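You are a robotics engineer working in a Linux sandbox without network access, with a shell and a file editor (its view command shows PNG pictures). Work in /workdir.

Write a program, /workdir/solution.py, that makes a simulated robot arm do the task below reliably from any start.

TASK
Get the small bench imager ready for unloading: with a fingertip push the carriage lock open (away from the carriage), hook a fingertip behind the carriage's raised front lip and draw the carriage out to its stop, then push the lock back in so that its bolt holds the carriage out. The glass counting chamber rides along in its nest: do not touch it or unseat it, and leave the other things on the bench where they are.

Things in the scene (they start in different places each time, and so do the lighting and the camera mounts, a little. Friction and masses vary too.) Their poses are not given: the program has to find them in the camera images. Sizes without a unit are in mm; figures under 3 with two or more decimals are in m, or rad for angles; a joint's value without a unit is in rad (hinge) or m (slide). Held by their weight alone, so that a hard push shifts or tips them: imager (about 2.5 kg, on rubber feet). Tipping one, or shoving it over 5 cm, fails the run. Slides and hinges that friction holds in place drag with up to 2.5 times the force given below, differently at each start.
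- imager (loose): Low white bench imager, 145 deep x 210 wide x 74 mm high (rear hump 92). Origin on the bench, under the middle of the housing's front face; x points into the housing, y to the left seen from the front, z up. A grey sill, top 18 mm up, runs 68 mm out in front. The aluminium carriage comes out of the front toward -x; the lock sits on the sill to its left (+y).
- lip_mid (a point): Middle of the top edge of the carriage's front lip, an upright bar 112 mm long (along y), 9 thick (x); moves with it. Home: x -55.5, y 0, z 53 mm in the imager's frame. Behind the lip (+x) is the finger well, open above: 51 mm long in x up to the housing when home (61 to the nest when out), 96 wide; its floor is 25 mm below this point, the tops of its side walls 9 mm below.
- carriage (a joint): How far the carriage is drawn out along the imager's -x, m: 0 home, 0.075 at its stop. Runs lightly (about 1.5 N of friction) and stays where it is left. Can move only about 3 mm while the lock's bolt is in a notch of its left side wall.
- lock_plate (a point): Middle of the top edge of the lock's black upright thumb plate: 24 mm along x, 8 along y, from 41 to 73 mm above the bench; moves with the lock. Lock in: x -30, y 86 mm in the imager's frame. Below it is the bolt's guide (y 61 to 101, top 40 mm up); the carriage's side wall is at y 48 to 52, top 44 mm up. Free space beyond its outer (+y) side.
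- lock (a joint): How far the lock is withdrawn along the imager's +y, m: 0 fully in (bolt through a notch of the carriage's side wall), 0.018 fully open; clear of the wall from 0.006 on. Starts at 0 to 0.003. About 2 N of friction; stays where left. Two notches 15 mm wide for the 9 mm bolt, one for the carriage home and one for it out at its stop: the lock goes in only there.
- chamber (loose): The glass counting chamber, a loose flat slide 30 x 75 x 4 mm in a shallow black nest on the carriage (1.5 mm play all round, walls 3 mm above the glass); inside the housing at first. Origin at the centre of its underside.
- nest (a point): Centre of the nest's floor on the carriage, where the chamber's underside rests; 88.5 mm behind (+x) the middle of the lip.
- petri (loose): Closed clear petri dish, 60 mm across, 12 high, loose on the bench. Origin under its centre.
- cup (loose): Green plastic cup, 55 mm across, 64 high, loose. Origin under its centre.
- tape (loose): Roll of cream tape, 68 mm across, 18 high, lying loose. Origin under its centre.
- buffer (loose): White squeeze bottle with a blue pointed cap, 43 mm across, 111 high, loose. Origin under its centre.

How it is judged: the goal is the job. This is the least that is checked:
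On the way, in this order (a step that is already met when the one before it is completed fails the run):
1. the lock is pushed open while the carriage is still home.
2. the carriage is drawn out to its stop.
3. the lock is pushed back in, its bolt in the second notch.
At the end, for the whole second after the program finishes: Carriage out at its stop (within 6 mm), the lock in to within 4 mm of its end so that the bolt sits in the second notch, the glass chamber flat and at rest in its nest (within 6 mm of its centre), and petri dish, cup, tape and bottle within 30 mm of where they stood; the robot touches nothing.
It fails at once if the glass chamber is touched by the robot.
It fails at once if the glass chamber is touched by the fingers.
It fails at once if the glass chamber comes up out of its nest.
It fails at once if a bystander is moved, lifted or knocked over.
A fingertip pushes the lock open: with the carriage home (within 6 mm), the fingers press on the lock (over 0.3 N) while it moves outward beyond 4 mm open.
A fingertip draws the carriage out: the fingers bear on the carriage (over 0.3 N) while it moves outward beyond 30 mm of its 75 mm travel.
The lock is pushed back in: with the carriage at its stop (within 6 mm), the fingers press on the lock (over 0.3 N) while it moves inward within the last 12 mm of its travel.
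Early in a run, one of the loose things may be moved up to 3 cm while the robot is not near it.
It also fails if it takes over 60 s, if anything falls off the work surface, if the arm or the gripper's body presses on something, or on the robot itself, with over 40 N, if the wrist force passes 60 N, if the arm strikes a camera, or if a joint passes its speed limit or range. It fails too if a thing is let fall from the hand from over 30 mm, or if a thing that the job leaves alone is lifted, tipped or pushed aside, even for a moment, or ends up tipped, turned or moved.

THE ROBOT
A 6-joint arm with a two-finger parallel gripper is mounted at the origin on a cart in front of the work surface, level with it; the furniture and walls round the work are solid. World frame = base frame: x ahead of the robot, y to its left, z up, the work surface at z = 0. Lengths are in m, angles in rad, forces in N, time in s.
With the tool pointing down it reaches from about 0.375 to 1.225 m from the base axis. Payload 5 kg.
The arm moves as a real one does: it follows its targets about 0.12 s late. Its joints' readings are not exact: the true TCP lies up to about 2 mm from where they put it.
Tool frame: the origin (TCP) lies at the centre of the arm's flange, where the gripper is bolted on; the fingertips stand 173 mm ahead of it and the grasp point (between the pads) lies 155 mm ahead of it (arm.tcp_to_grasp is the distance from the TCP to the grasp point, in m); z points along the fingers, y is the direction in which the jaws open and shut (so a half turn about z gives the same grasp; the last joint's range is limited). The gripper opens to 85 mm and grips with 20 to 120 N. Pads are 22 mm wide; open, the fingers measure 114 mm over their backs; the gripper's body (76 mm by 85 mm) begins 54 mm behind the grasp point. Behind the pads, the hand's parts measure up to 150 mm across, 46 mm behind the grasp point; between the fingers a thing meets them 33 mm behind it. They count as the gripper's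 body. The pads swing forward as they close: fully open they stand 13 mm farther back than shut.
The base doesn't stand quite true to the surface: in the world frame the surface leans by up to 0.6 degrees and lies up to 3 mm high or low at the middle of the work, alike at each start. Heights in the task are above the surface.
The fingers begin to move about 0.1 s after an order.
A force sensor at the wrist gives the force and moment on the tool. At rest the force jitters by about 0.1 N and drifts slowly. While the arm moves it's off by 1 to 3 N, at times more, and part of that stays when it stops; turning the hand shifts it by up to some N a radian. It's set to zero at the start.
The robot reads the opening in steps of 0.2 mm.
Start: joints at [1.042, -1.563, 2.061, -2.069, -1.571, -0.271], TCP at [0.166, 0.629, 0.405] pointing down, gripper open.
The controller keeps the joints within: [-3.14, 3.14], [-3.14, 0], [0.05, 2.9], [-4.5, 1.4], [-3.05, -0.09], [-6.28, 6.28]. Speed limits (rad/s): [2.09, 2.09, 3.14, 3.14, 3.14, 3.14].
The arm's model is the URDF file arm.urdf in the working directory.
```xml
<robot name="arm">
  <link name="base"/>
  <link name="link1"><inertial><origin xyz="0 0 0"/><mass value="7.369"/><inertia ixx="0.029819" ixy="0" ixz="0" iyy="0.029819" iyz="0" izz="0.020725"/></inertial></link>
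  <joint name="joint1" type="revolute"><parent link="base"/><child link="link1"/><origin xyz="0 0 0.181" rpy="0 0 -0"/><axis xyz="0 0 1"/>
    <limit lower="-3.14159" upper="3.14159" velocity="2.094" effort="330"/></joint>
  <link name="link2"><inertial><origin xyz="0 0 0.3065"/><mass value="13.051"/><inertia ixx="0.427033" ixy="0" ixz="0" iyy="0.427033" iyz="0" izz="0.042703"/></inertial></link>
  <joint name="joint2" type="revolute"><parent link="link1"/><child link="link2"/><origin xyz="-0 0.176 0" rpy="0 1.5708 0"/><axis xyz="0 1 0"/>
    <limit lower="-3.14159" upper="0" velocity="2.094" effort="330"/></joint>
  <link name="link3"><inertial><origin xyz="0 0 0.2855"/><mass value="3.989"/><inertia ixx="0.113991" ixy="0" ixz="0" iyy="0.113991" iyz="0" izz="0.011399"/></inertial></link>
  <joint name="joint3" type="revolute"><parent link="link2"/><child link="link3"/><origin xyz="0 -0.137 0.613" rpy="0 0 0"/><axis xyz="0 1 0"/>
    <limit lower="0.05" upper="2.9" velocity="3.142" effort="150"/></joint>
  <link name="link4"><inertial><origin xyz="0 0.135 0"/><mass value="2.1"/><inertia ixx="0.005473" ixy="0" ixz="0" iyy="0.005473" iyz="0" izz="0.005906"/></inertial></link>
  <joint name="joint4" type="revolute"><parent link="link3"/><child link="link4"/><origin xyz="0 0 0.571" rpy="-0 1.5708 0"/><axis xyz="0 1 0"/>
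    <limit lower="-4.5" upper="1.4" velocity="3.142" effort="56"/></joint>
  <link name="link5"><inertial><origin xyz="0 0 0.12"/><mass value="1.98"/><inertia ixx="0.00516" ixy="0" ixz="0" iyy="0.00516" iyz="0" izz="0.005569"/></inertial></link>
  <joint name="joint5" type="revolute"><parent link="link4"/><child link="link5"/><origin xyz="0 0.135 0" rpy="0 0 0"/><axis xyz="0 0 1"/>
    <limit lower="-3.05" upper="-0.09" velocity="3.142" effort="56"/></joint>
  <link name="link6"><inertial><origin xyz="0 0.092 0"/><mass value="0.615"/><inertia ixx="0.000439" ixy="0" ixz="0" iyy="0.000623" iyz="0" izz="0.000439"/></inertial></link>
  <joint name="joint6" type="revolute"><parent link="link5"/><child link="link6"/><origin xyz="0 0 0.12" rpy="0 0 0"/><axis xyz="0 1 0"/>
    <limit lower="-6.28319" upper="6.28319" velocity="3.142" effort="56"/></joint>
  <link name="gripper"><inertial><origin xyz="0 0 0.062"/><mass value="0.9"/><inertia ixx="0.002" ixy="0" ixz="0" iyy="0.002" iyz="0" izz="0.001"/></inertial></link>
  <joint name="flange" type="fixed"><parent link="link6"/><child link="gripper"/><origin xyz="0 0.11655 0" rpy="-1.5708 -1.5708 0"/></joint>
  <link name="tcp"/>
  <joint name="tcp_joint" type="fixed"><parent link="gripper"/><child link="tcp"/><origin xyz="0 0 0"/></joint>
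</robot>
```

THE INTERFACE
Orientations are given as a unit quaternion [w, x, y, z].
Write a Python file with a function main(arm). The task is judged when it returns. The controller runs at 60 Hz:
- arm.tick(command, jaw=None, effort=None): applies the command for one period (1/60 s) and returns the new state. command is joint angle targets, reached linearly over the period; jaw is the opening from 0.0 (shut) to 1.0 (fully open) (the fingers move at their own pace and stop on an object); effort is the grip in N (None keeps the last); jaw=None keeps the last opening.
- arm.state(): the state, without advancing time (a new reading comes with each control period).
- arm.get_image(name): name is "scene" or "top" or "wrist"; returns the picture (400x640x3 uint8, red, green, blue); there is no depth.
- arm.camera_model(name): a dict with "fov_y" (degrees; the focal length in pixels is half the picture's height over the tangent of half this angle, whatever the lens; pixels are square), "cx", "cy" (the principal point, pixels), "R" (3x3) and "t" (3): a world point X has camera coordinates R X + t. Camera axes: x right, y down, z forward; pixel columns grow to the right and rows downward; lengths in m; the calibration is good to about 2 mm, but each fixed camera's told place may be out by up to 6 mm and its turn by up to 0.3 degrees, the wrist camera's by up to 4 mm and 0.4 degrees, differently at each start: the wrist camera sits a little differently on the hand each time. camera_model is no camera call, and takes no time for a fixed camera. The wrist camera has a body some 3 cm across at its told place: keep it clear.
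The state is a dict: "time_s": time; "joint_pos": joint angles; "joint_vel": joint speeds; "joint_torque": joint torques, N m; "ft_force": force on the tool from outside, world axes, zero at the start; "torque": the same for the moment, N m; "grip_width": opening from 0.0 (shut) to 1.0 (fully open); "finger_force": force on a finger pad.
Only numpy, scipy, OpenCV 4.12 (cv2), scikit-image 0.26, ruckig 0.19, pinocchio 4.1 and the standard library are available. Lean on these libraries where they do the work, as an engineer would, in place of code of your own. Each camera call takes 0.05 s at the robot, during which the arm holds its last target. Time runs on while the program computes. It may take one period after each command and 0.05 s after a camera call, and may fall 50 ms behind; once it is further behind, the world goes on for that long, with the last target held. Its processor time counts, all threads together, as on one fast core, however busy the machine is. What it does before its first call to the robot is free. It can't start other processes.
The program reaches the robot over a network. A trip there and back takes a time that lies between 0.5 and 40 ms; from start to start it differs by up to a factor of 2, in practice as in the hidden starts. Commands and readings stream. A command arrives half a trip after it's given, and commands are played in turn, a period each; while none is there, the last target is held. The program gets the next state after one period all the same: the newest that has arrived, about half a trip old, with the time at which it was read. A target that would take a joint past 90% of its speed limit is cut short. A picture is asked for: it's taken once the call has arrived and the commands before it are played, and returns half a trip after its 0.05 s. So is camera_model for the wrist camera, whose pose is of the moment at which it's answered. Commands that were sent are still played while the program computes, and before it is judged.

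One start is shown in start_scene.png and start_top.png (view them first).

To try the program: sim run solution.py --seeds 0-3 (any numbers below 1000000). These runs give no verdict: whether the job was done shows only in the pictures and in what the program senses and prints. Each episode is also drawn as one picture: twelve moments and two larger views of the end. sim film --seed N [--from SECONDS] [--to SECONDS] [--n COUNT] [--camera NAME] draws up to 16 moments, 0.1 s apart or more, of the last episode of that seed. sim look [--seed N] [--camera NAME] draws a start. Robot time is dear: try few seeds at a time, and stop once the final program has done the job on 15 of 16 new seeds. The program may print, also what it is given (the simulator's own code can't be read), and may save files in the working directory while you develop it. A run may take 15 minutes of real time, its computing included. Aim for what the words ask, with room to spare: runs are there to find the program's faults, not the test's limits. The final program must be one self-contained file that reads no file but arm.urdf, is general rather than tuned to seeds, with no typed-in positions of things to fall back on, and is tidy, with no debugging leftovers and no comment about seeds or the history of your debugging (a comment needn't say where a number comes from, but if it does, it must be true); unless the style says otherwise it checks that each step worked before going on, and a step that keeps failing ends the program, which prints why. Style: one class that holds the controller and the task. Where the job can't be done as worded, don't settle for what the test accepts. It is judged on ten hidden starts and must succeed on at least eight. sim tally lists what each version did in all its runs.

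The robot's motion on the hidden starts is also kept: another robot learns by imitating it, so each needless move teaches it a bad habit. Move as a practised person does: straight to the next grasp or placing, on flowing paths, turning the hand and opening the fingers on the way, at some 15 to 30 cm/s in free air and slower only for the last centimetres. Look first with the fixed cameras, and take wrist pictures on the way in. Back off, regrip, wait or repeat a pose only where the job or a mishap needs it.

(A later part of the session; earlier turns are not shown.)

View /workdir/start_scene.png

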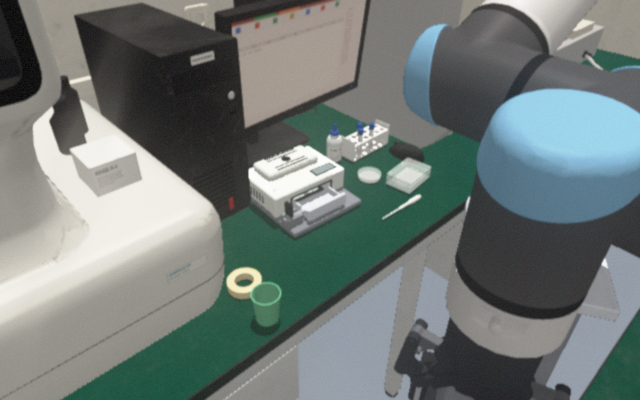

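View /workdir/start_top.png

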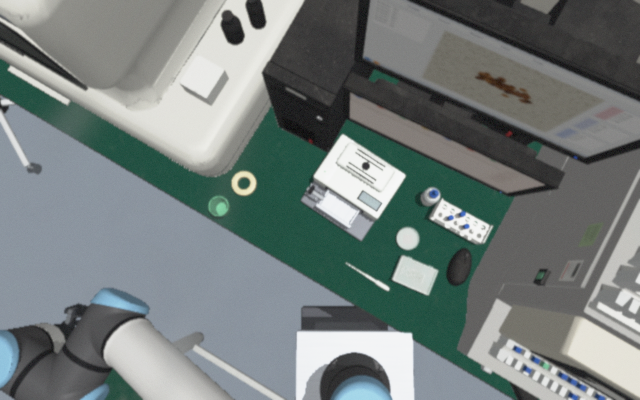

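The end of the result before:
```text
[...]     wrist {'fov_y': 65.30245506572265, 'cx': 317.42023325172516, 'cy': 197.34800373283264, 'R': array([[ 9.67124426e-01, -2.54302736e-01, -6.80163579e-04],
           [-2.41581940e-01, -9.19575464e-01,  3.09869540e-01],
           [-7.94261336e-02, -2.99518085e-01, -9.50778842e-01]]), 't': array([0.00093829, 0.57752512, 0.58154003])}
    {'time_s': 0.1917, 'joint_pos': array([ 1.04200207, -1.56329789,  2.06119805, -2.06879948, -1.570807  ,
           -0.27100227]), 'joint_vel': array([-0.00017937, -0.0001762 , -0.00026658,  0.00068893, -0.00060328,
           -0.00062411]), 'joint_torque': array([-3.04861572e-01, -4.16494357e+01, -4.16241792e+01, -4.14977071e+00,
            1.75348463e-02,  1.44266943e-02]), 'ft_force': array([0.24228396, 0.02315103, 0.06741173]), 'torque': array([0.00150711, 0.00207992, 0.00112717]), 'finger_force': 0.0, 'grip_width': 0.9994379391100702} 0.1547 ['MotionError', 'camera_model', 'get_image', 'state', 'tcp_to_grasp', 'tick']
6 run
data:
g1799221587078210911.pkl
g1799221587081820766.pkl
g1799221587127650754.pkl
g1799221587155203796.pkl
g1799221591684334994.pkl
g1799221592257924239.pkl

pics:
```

```bash
cd /workdir; cat > dev/v.py <<'E'
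import pickle,glob,cv2,numpy as np
fs=sorted(glob.glob('data/g*.pkl'))
D=[pickle.load(open(f,'rb')) for f in fs]
for n in ('top','scene','wrist'):
    ims=[d[n][0][...,::-1] for d in D]
    cv2.imwrite('pics/all_%s.png'%n,np.vstack([np.hstack(ims[i:i+2]) for i in (0,2,4)]))
for n in ('top','scene','wrist'):
    m=D[0][n][1]; print(n,-m['R'].T@m['t'])
E
python3 dev/v.py
```

View /workdir/pics/all_top.png

View /workdir/pics/all_scene.png

View /workdir/pics/all_wrist.png

```text
top [0.32373535 0.08622591 1.39862647]
scene [0.25729129 0.8890858  0.69805508]
wrist [0.18480163 0.70549815 0.37395933]
```

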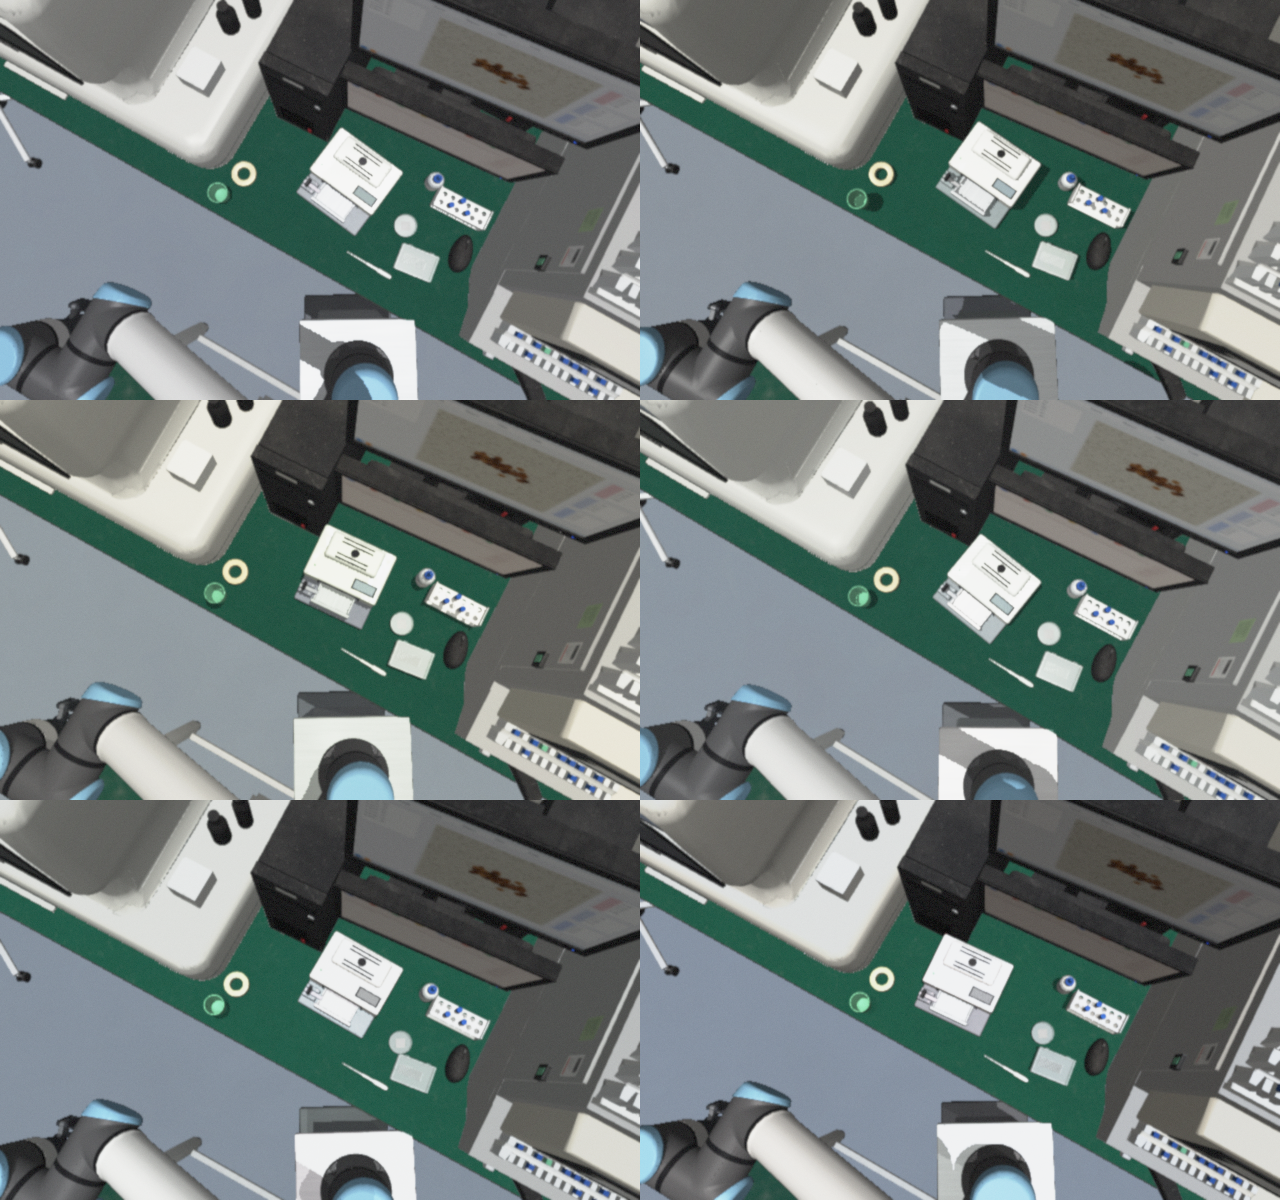

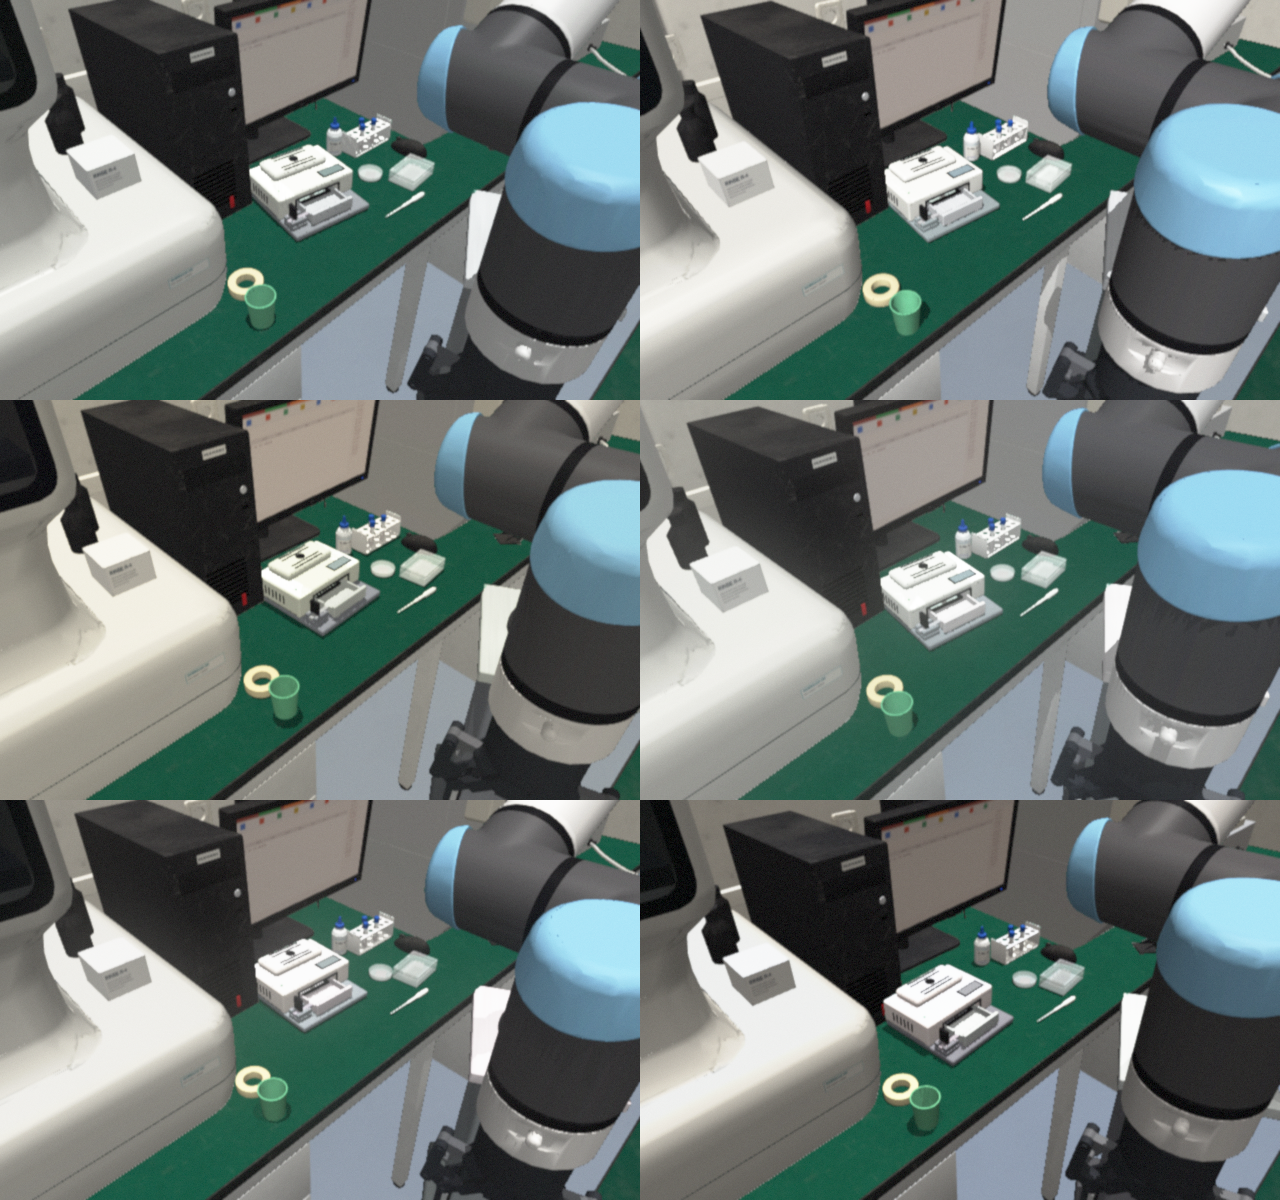

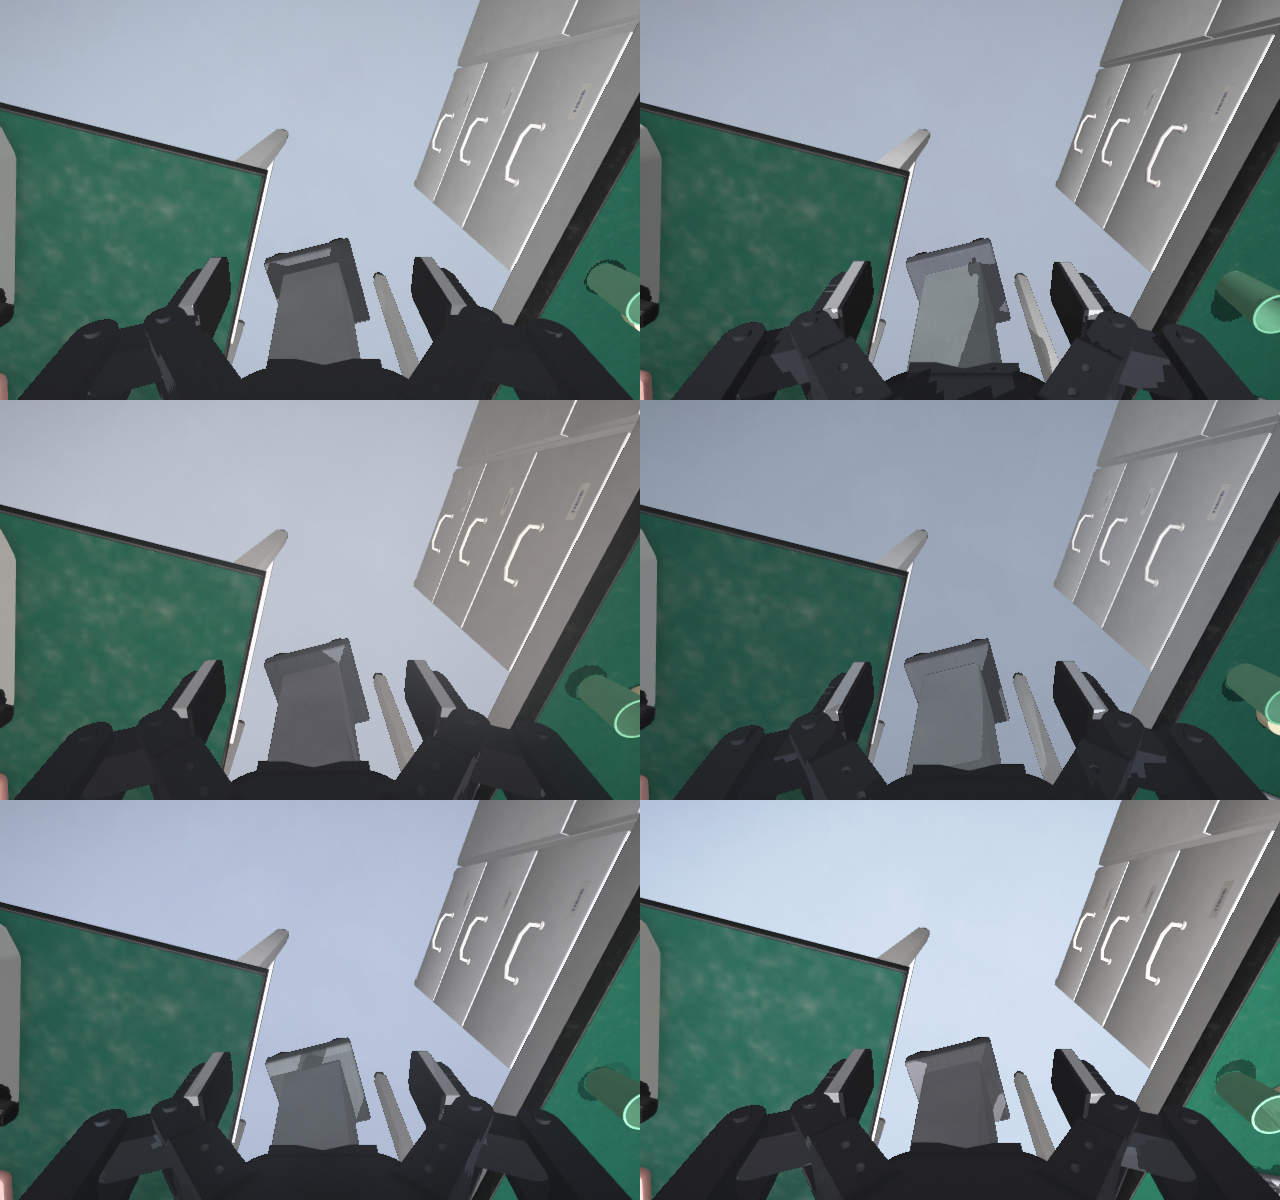

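```bash
cd /workdir; cat > dev/v.py <<'E'
import pickle,glob,cv2,numpy as np
import pinocchio as pin
fs=sorted(glob.glob('data/g*.pkl'))
D=[pickle.load(open(f,'rb')) for f in fs]
ims=[cv2.resize(d['top'][0][110:250,280:420,::-1],None,fx=4,fy=4,interpolation=cv2.INTER_CUBIC) for d in D[:3]]
ims2=[cv2.resize(d['scene'][0][120:260,235:375,::-1],None,fx=4,fy=4,interpolation=cv2.INTER_CUBIC) for d in D[:3]]
cv2.imwrite('pics/z.png',np.vstack([np.hstack(ims),np.hstack(ims2)]))
m=pin.buildModelFromUrdf('arm.urdf');da=m.createData()
q=D[0]['state']['joint_pos'];pin.framesForwardKinematics(m,da,q);T=da.oMf[m.getFrameId('tcp')]
print(T)
for d in D:
    c=d['wrist'][1]; C=-c['R'].T@c['t']
    print(T.rotation.T@(C-T.translation)); 
print(T.rotation.T@c['R'].T)
def bp(c,u,v,z):
    f=200/np.tan(np.radians(c['fov_y'])/2);C=-c['R'].T@c['t'];r=c['R'].T@np.array([(u-c['cx'])/f,(v-c['cy'])/f,1]);return C+r*(z-C[2])/r[2]
c=D[0]['top'][1]
for n,u,v,z in [('imager',340,195,.074),('sillL',297,192,.018),('sillR',355,235,.018),('pc corner',315,140,0),('tape',243,173,.018),('cup',217,193,0),('petri',405,225,0),('bottle',434,183,0)]: print(n,bp(c,u,v,z))
E
python3 dev/v.py
```

View /workdir/pics/z.png

```text
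  R =
   0.254948    0.966955 5.61752e-05
   0.966955   -0.254948 8.41923e-05
9.57319e-05 3.28542e-05          -1
  p = 0.165724 0.628522 0.404744

[ 0.07929356 -0.00117871  0.03079179]
[ 0.07929369 -0.00117869  0.03079207]
[ 0.07929349 -0.00117867  0.03079185]
[ 0.07929351 -0.00117862  0.03079174]
[ 0.07929343 -0.00117856  0.0307919 ]
[ 0.07929371 -0.00117871  0.03079197]
[[ 6.67214731e-04 -9.50749041e-01 -3.09960992e-01]
 [ 9.99999523e-01  8.55381339e-04 -4.71151460e-04]
 [ 7.13081647e-04 -3.09960530e-01  9.50749158e-01]]
imager [0.48712224 0.0378365  0.074     ]
sillL [0.50401193 0.15658312 0.018     ]
sillR [ 0.38125156 -0.00418838  0.018     ]
pc corner [0.65687063 0.10462996 0.        ]
tape [0.55997644 0.3087004  0.018     ]
cup [0.50628151 0.38529951 0.        ]
petri [ 0.40849505 -0.14736972  0.        ]
bottle [ 0.52748557 -0.23388333  0.        ]
```

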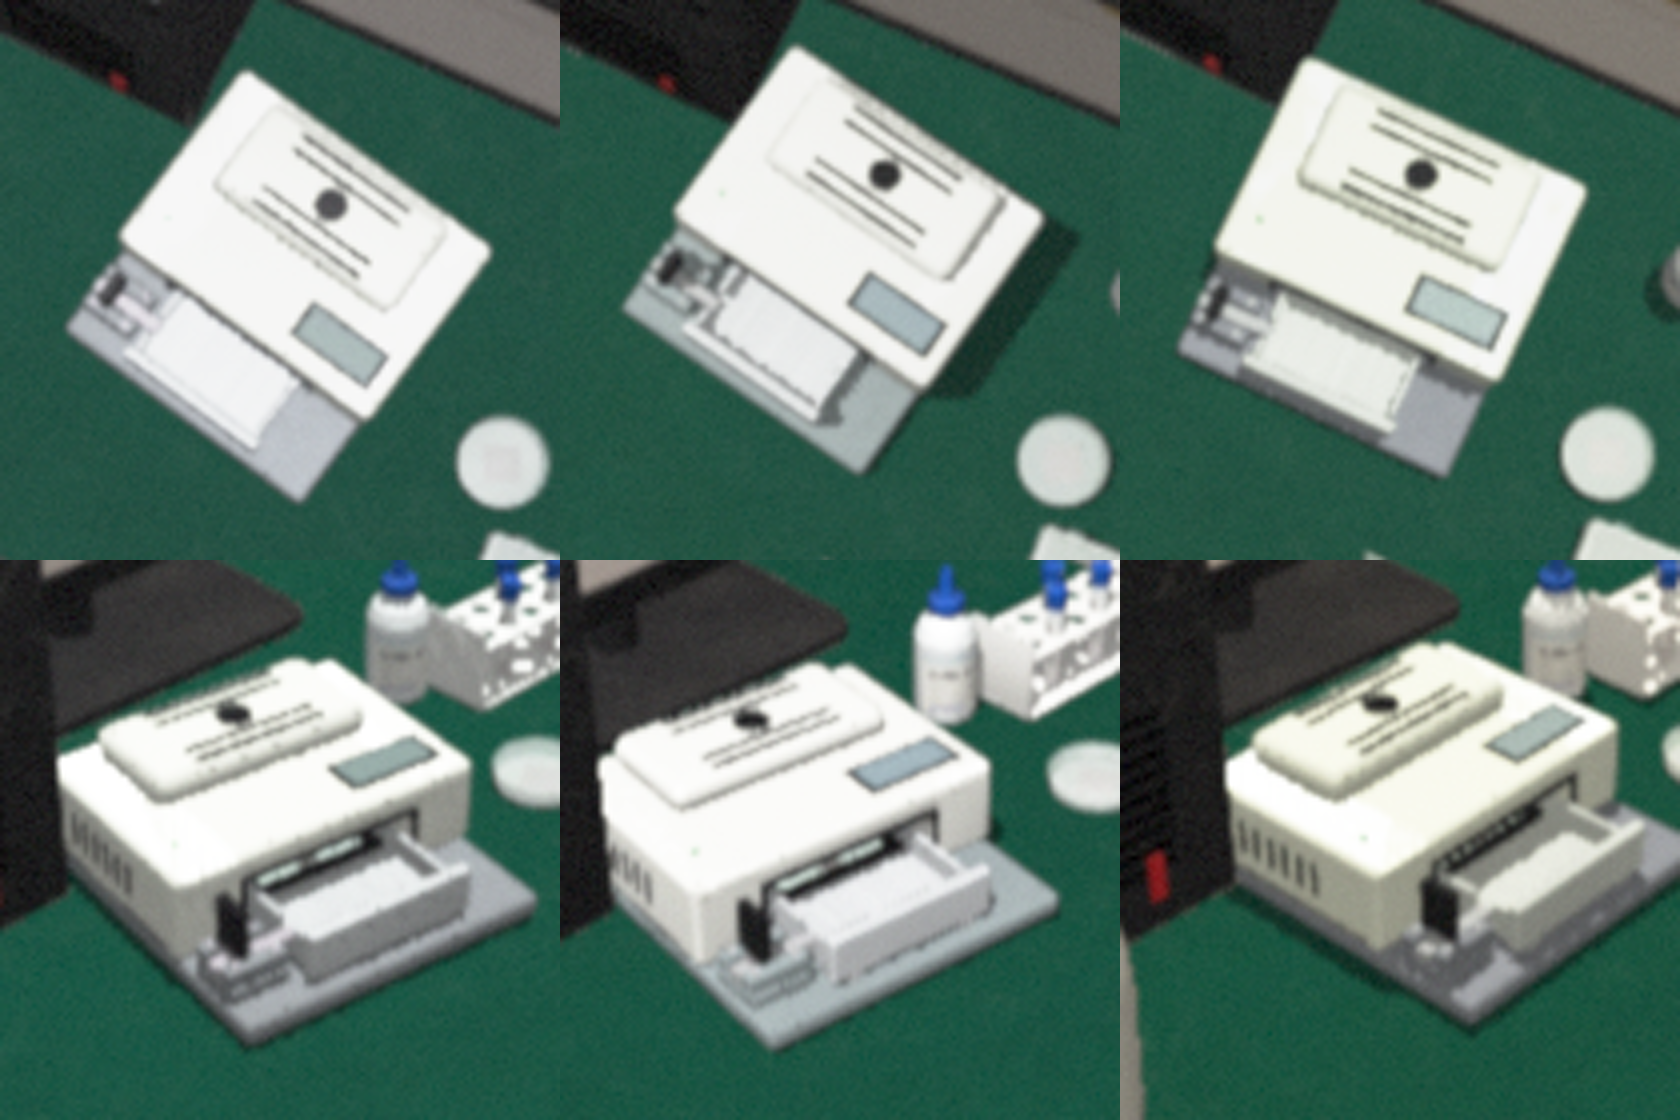

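```bash
cd /workdir; cat > dev/common.py <<'E'
import numpy as np, cv2, pinocchio as pin
from scipy.spatial.transform import Rotation as Rot
M=pin.buildModelFromUrdf('/workdir/arm.urdf');DA=M.createData();FID=M.getFrameId('tcp')
def fk(q):
    pin.framesForwardKinematics(M,DA,np.asarray(q));T=DA.oMf[FID];return T.rotation.copy(),T.translation+T.rotation[:,2]*.173
def down(yaw):
    c,s=np.cos(yaw),np.sin(yaw);return np.array([[c,s,0],[s,-c,0],[0,0,-1.]])
def ik(p,yaw,q):
    R=down(yaw);q=q.copy();pt=p-R[:,2]*.173
    for i in range(30):
        J=pin.computeFrameJacobian(M,DA,q,FID,pin.LOCAL_WORLD_ALIGNED);pin.framesForwardKinematics(M,DA,q);T=DA.oMf[FID]
        e=np.r_[pt-T.translation,pin.log3(R@T.rotation.T)]
        if np.abs(e).max()<1e-7:break
        q+=np.linalg.solve(J,e)
    return q
def K(c):
    f=200/np.tan(np.radians(c['fov_y'])/2);return np.array([[f,0,c['cx']],[0,f,c['cy']],[0,0,1]])
def proj(c,X):
    p=(np.atleast_2d(X)@c['R'].T+c['t'])@K(c).T;return p[:,:2]/p[:,2:]
def bp(c,u,v,z):
    C=-c['R'].T@c['t'];r=c['R'].T@np.linalg.solve(K(c),[u,v,1.]);return C+r*(z-C[2])/r[2]
def Rz(a): return np.array([[np.cos(a),-np.sin(a),0],[np.sin(a),np.cos(a),0],[0,0,1]])
def coarse(img,c):
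    m=(img.min(2)>190).astype(np.uint8)
    m=cv2.morphologyEx(m,cv2.MORPH_CLOSE,np.ones((1,1)))
    g=img.mean(2).astype(np.float32)
    # dev-only: silhouette against the green bench
    ng=((img[...,0].astype(int)>75)).astype(np.uint8)
    ng=cv2.morphologyEx(ng,cv2.MORPH_OPEN,np.ones((3,3)))
    cs,_=cv2.findContours(ng,cv2.RETR_EXTERNAL,cv2.CHAIN_APPROX_NONE)
    for k in cs:
        P=np.array([bp(c,u,v,.06)[:2] for u,v in k[::2,0]],np.float32)
        (x,y),(w,h),a=cv2.minAreaRect(P)
        if abs(w-.212)<.025 and abs(h-.212)<.025:
            a=np.radians((a+30+45)%90-45-30)
            return np.array([x-.0385*np.cos(a),y-.0385*np.sin(a),a])
E
cat > dev/v.py <<'E'
import pickle,glob,sys;sys.path.insert(0,'dev')
from common import *
D=[pickle.load(open(f,'rb')) for f in sorted(glob.glob('data/g*.pkl'))]
q0=D[0]['state']['joint_pos']
for d in D:
    p=coarse(*d['top']);print(p[:2],np.degrees(p[2]))
    q=q0
    tgt=np.r_[p[:2],0]+Rz(p[2])@[-.12,0,.04]
    R,p0=fk(q0)
    for s in np.linspace(0,1,30): q=ik(p0+s*(tgt-p0),1.313+s*(p[2]+np.pi-1.313),q)
    print('   ',np.hypot(*tgt[:2]),q.round(2))
c=D[0]['top'][1]
for n,u,v,z in [('pc br',315,137,0),('pc bl',273,116,0),('pc top r',325,92,.36),('pc top l',259,62,.36),('mon l',345,67,.4),('mon r',556,165,.4),('ana',215,167,.1)]: print(n,bp(c,u,v,z))
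E
python3 dev/v.py
```

```text
[0.49707154 0.0379811 ] -37.19624710083008
    0.416419159564246 [-0.16 -1.7   2.64 -2.5  -1.57 -2.65]
[0.51920231 0.04019608] -36.734352111816406
    0.43759946445831555 [-0.15 -1.66  2.6  -2.51 -1.57 -2.65]
[0.49099176 0.03819859] -26.296756744384766
    0.3941450960800159 [-0.22 -1.76  2.67 -2.49 -1.57 -2.91]
[0.49836378 0.06066673] -39.020721435546875
    0.42742111229323354 [-0.09 -1.68  2.62 -2.51 -1.57 -2.56]
[0.50822672 0.02348875] -32.124176025390625
    0.41586530293144897 [-0.22 -1.7   2.64 -2.5  -1.57 -2.8 ]
[0.49509483 0.09894788] -26.48358154296875
    0.4165882900798506 [-0.06 -1.7   2.64 -2.5  -1.57 -2.74]
pc br [0.6656992  0.10453692 0.        ]
pc bl [0.7293001  0.22560032 0.        ]
pc top r [0.67684846 0.07713246 0.36      ]
pc top l [0.7459867  0.22008477 0.36      ]
mon l [0.71672339 0.03492911 0.4       ]
mon r [ 0.50339315 -0.39367406  0.4       ]
ana [0.56301316 0.37002098 0.1       ]
```

```bash
cd /workdir; cat > dev/grab2.py <<'E'
import sys,pickle,time
exec(open('/workdir/dev/common.py').read())
def main(arm):
    d={'top':(arm.get_image('top'),arm.camera_model('top')),'w':[]}
    def snap():
        d['w'].append((arm.get_image('wrist'),arm.camera_model('wrist'),arm.state()))
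    snap()
    p=coarse(*d['top']);d['p']=p
    q=arm.state()['joint_pos'].copy();R,p0=fk(q);y0=np.arctan2(R[1,0],R[0,0])
    cur=np.r_[p0,y0]
    def go(l,T,dy=0):
        nonlocal q,cur
        t=np.r_[np.r_[p[:2],0]+Rz(p[2])@l,p[2]+np.pi+dy]
        for s in np.linspace(0,1,int(T*60)):
            x=cur+(t-cur)*(10*s**3-15*s**4+6*s**5);q=ik(x[:3],x[3],q);arm.tick(q,jaw=0.)
        cur=t
        for i in range(25):arm.tick(q)
        snap()
    go([-.06,.10,.2],3.2)
    go([-.03,.064,.15],1)
    go([-.03,.064,.11],1)
    go([-.03,.0,.11],1)
    go([.02,.0,.2],1)
    go([-.10,-.05,.15],1.3)
    pickle.dump(d,open('/workdir/data/h%d.pkl'%time.time_ns(),'wb'))
    print(p)
E
sim run dev/grab2.py --seeds 0-2
cat > dev/v.py <<'E'
import pickle,glob,sys;sys.path.insert(0,'dev')
from common import *
D=[pickle.load(open(f,'rb')) for f in sorted(glob.glob('data/h*.pkl'))]
for k,d in enumerate(D):
    ims=[w[0][...,::-1] for w in d['w'][1:]]
    cv2.imwrite('pics/w%d.png'%k,np.vstack([np.hstack(ims[i:i+2]) for i in (0,2,4)]))
E
python3 dev/v.py; ls pics
```

View /workdir/pics/w0.png

```text
seed 0: ran (12.83 s)
  peaks (forces smoothed over 0.04 s; joint_speed as a share of its limit): {'wrist_N': 0.9, 'joint_speed': 0.43}
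  printed:
    [ 0.4985208   0.06073758 -0.68253703]
seed 1: ran (12.88 s)
  peaks (forces smoothed over 0.04 s; joint_speed as a share of its limit): {'wrist_N': 0.89, 'joint_speed': 0.48}
  printed:
    [ 0.49109377  0.03791276 -0.45782642]
seed 2: ran (12.9 s)
  peaks (forces smoothed over 0.04 s; joint_speed as a share of its limit): {'wrist_N': 0.9, 'joint_speed': 0.44}
  printed:
    [ 0.5194378   0.04051337 -0.64508486]
seed 0 drawn, picture: /workdir/pics/film_9_0.png
seed 1 drawn, picture: /workdir/pics/film_9_1.png
seed 2 drawn, picture: /workdir/pics/film_9_2.png
3 run
all_scene.png
all_top.png
all_wrist.png
film_9_0.png
film_9_1.png
film_9_2.png
w0.png
w1.png
w2.png
z.png
```

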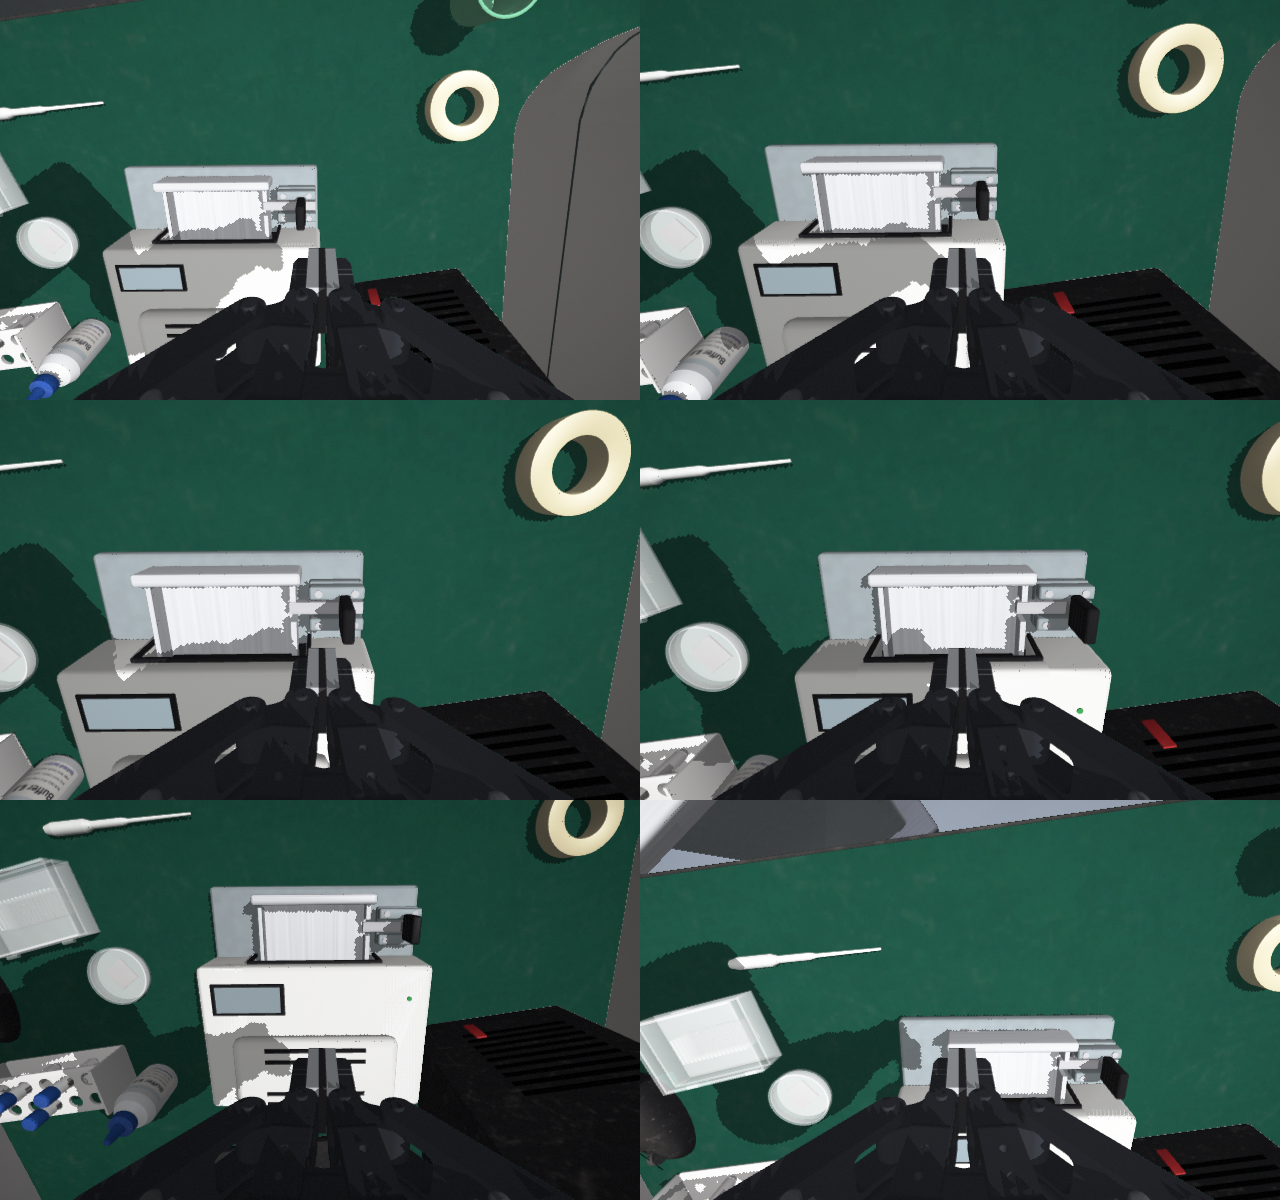

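```bash
cd /workdir; cat > dev/v.py <<'E'
import pickle,glob,sys;sys.path.insert(0,'dev')
from common import *
D=[pickle.load(open(f,'rb')) for f in sorted(glob.glob('data/h*.pkl'))]
out=[]
for d,i in ((D[0],3),(D[1],3),(D[2],4)):
    im,c,s=d['w'][i]
    x0=40 if i==3 else 140
    out.append(cv2.resize(im[135:345,x0:x0+360,::-1],None,fx=4,fy=4,interpolation=cv2.INTER_CUBIC))
cv2.imwrite('pics/z.png',np.vstack(out[:2]));cv2.imwrite('pics/z2.png',np.vstack([out[2],cv2.resize(D[2]['w'][5][0][70:280,140:500,::-1],None,fx=4,fy=4,interpolation=cv2.INTER_CUBIC)]))
E
python3 dev/v.py
```

View /workdir/pics/z.png

View /workdir/pics/z2.png

View /workdir/pics/film_9_0.png

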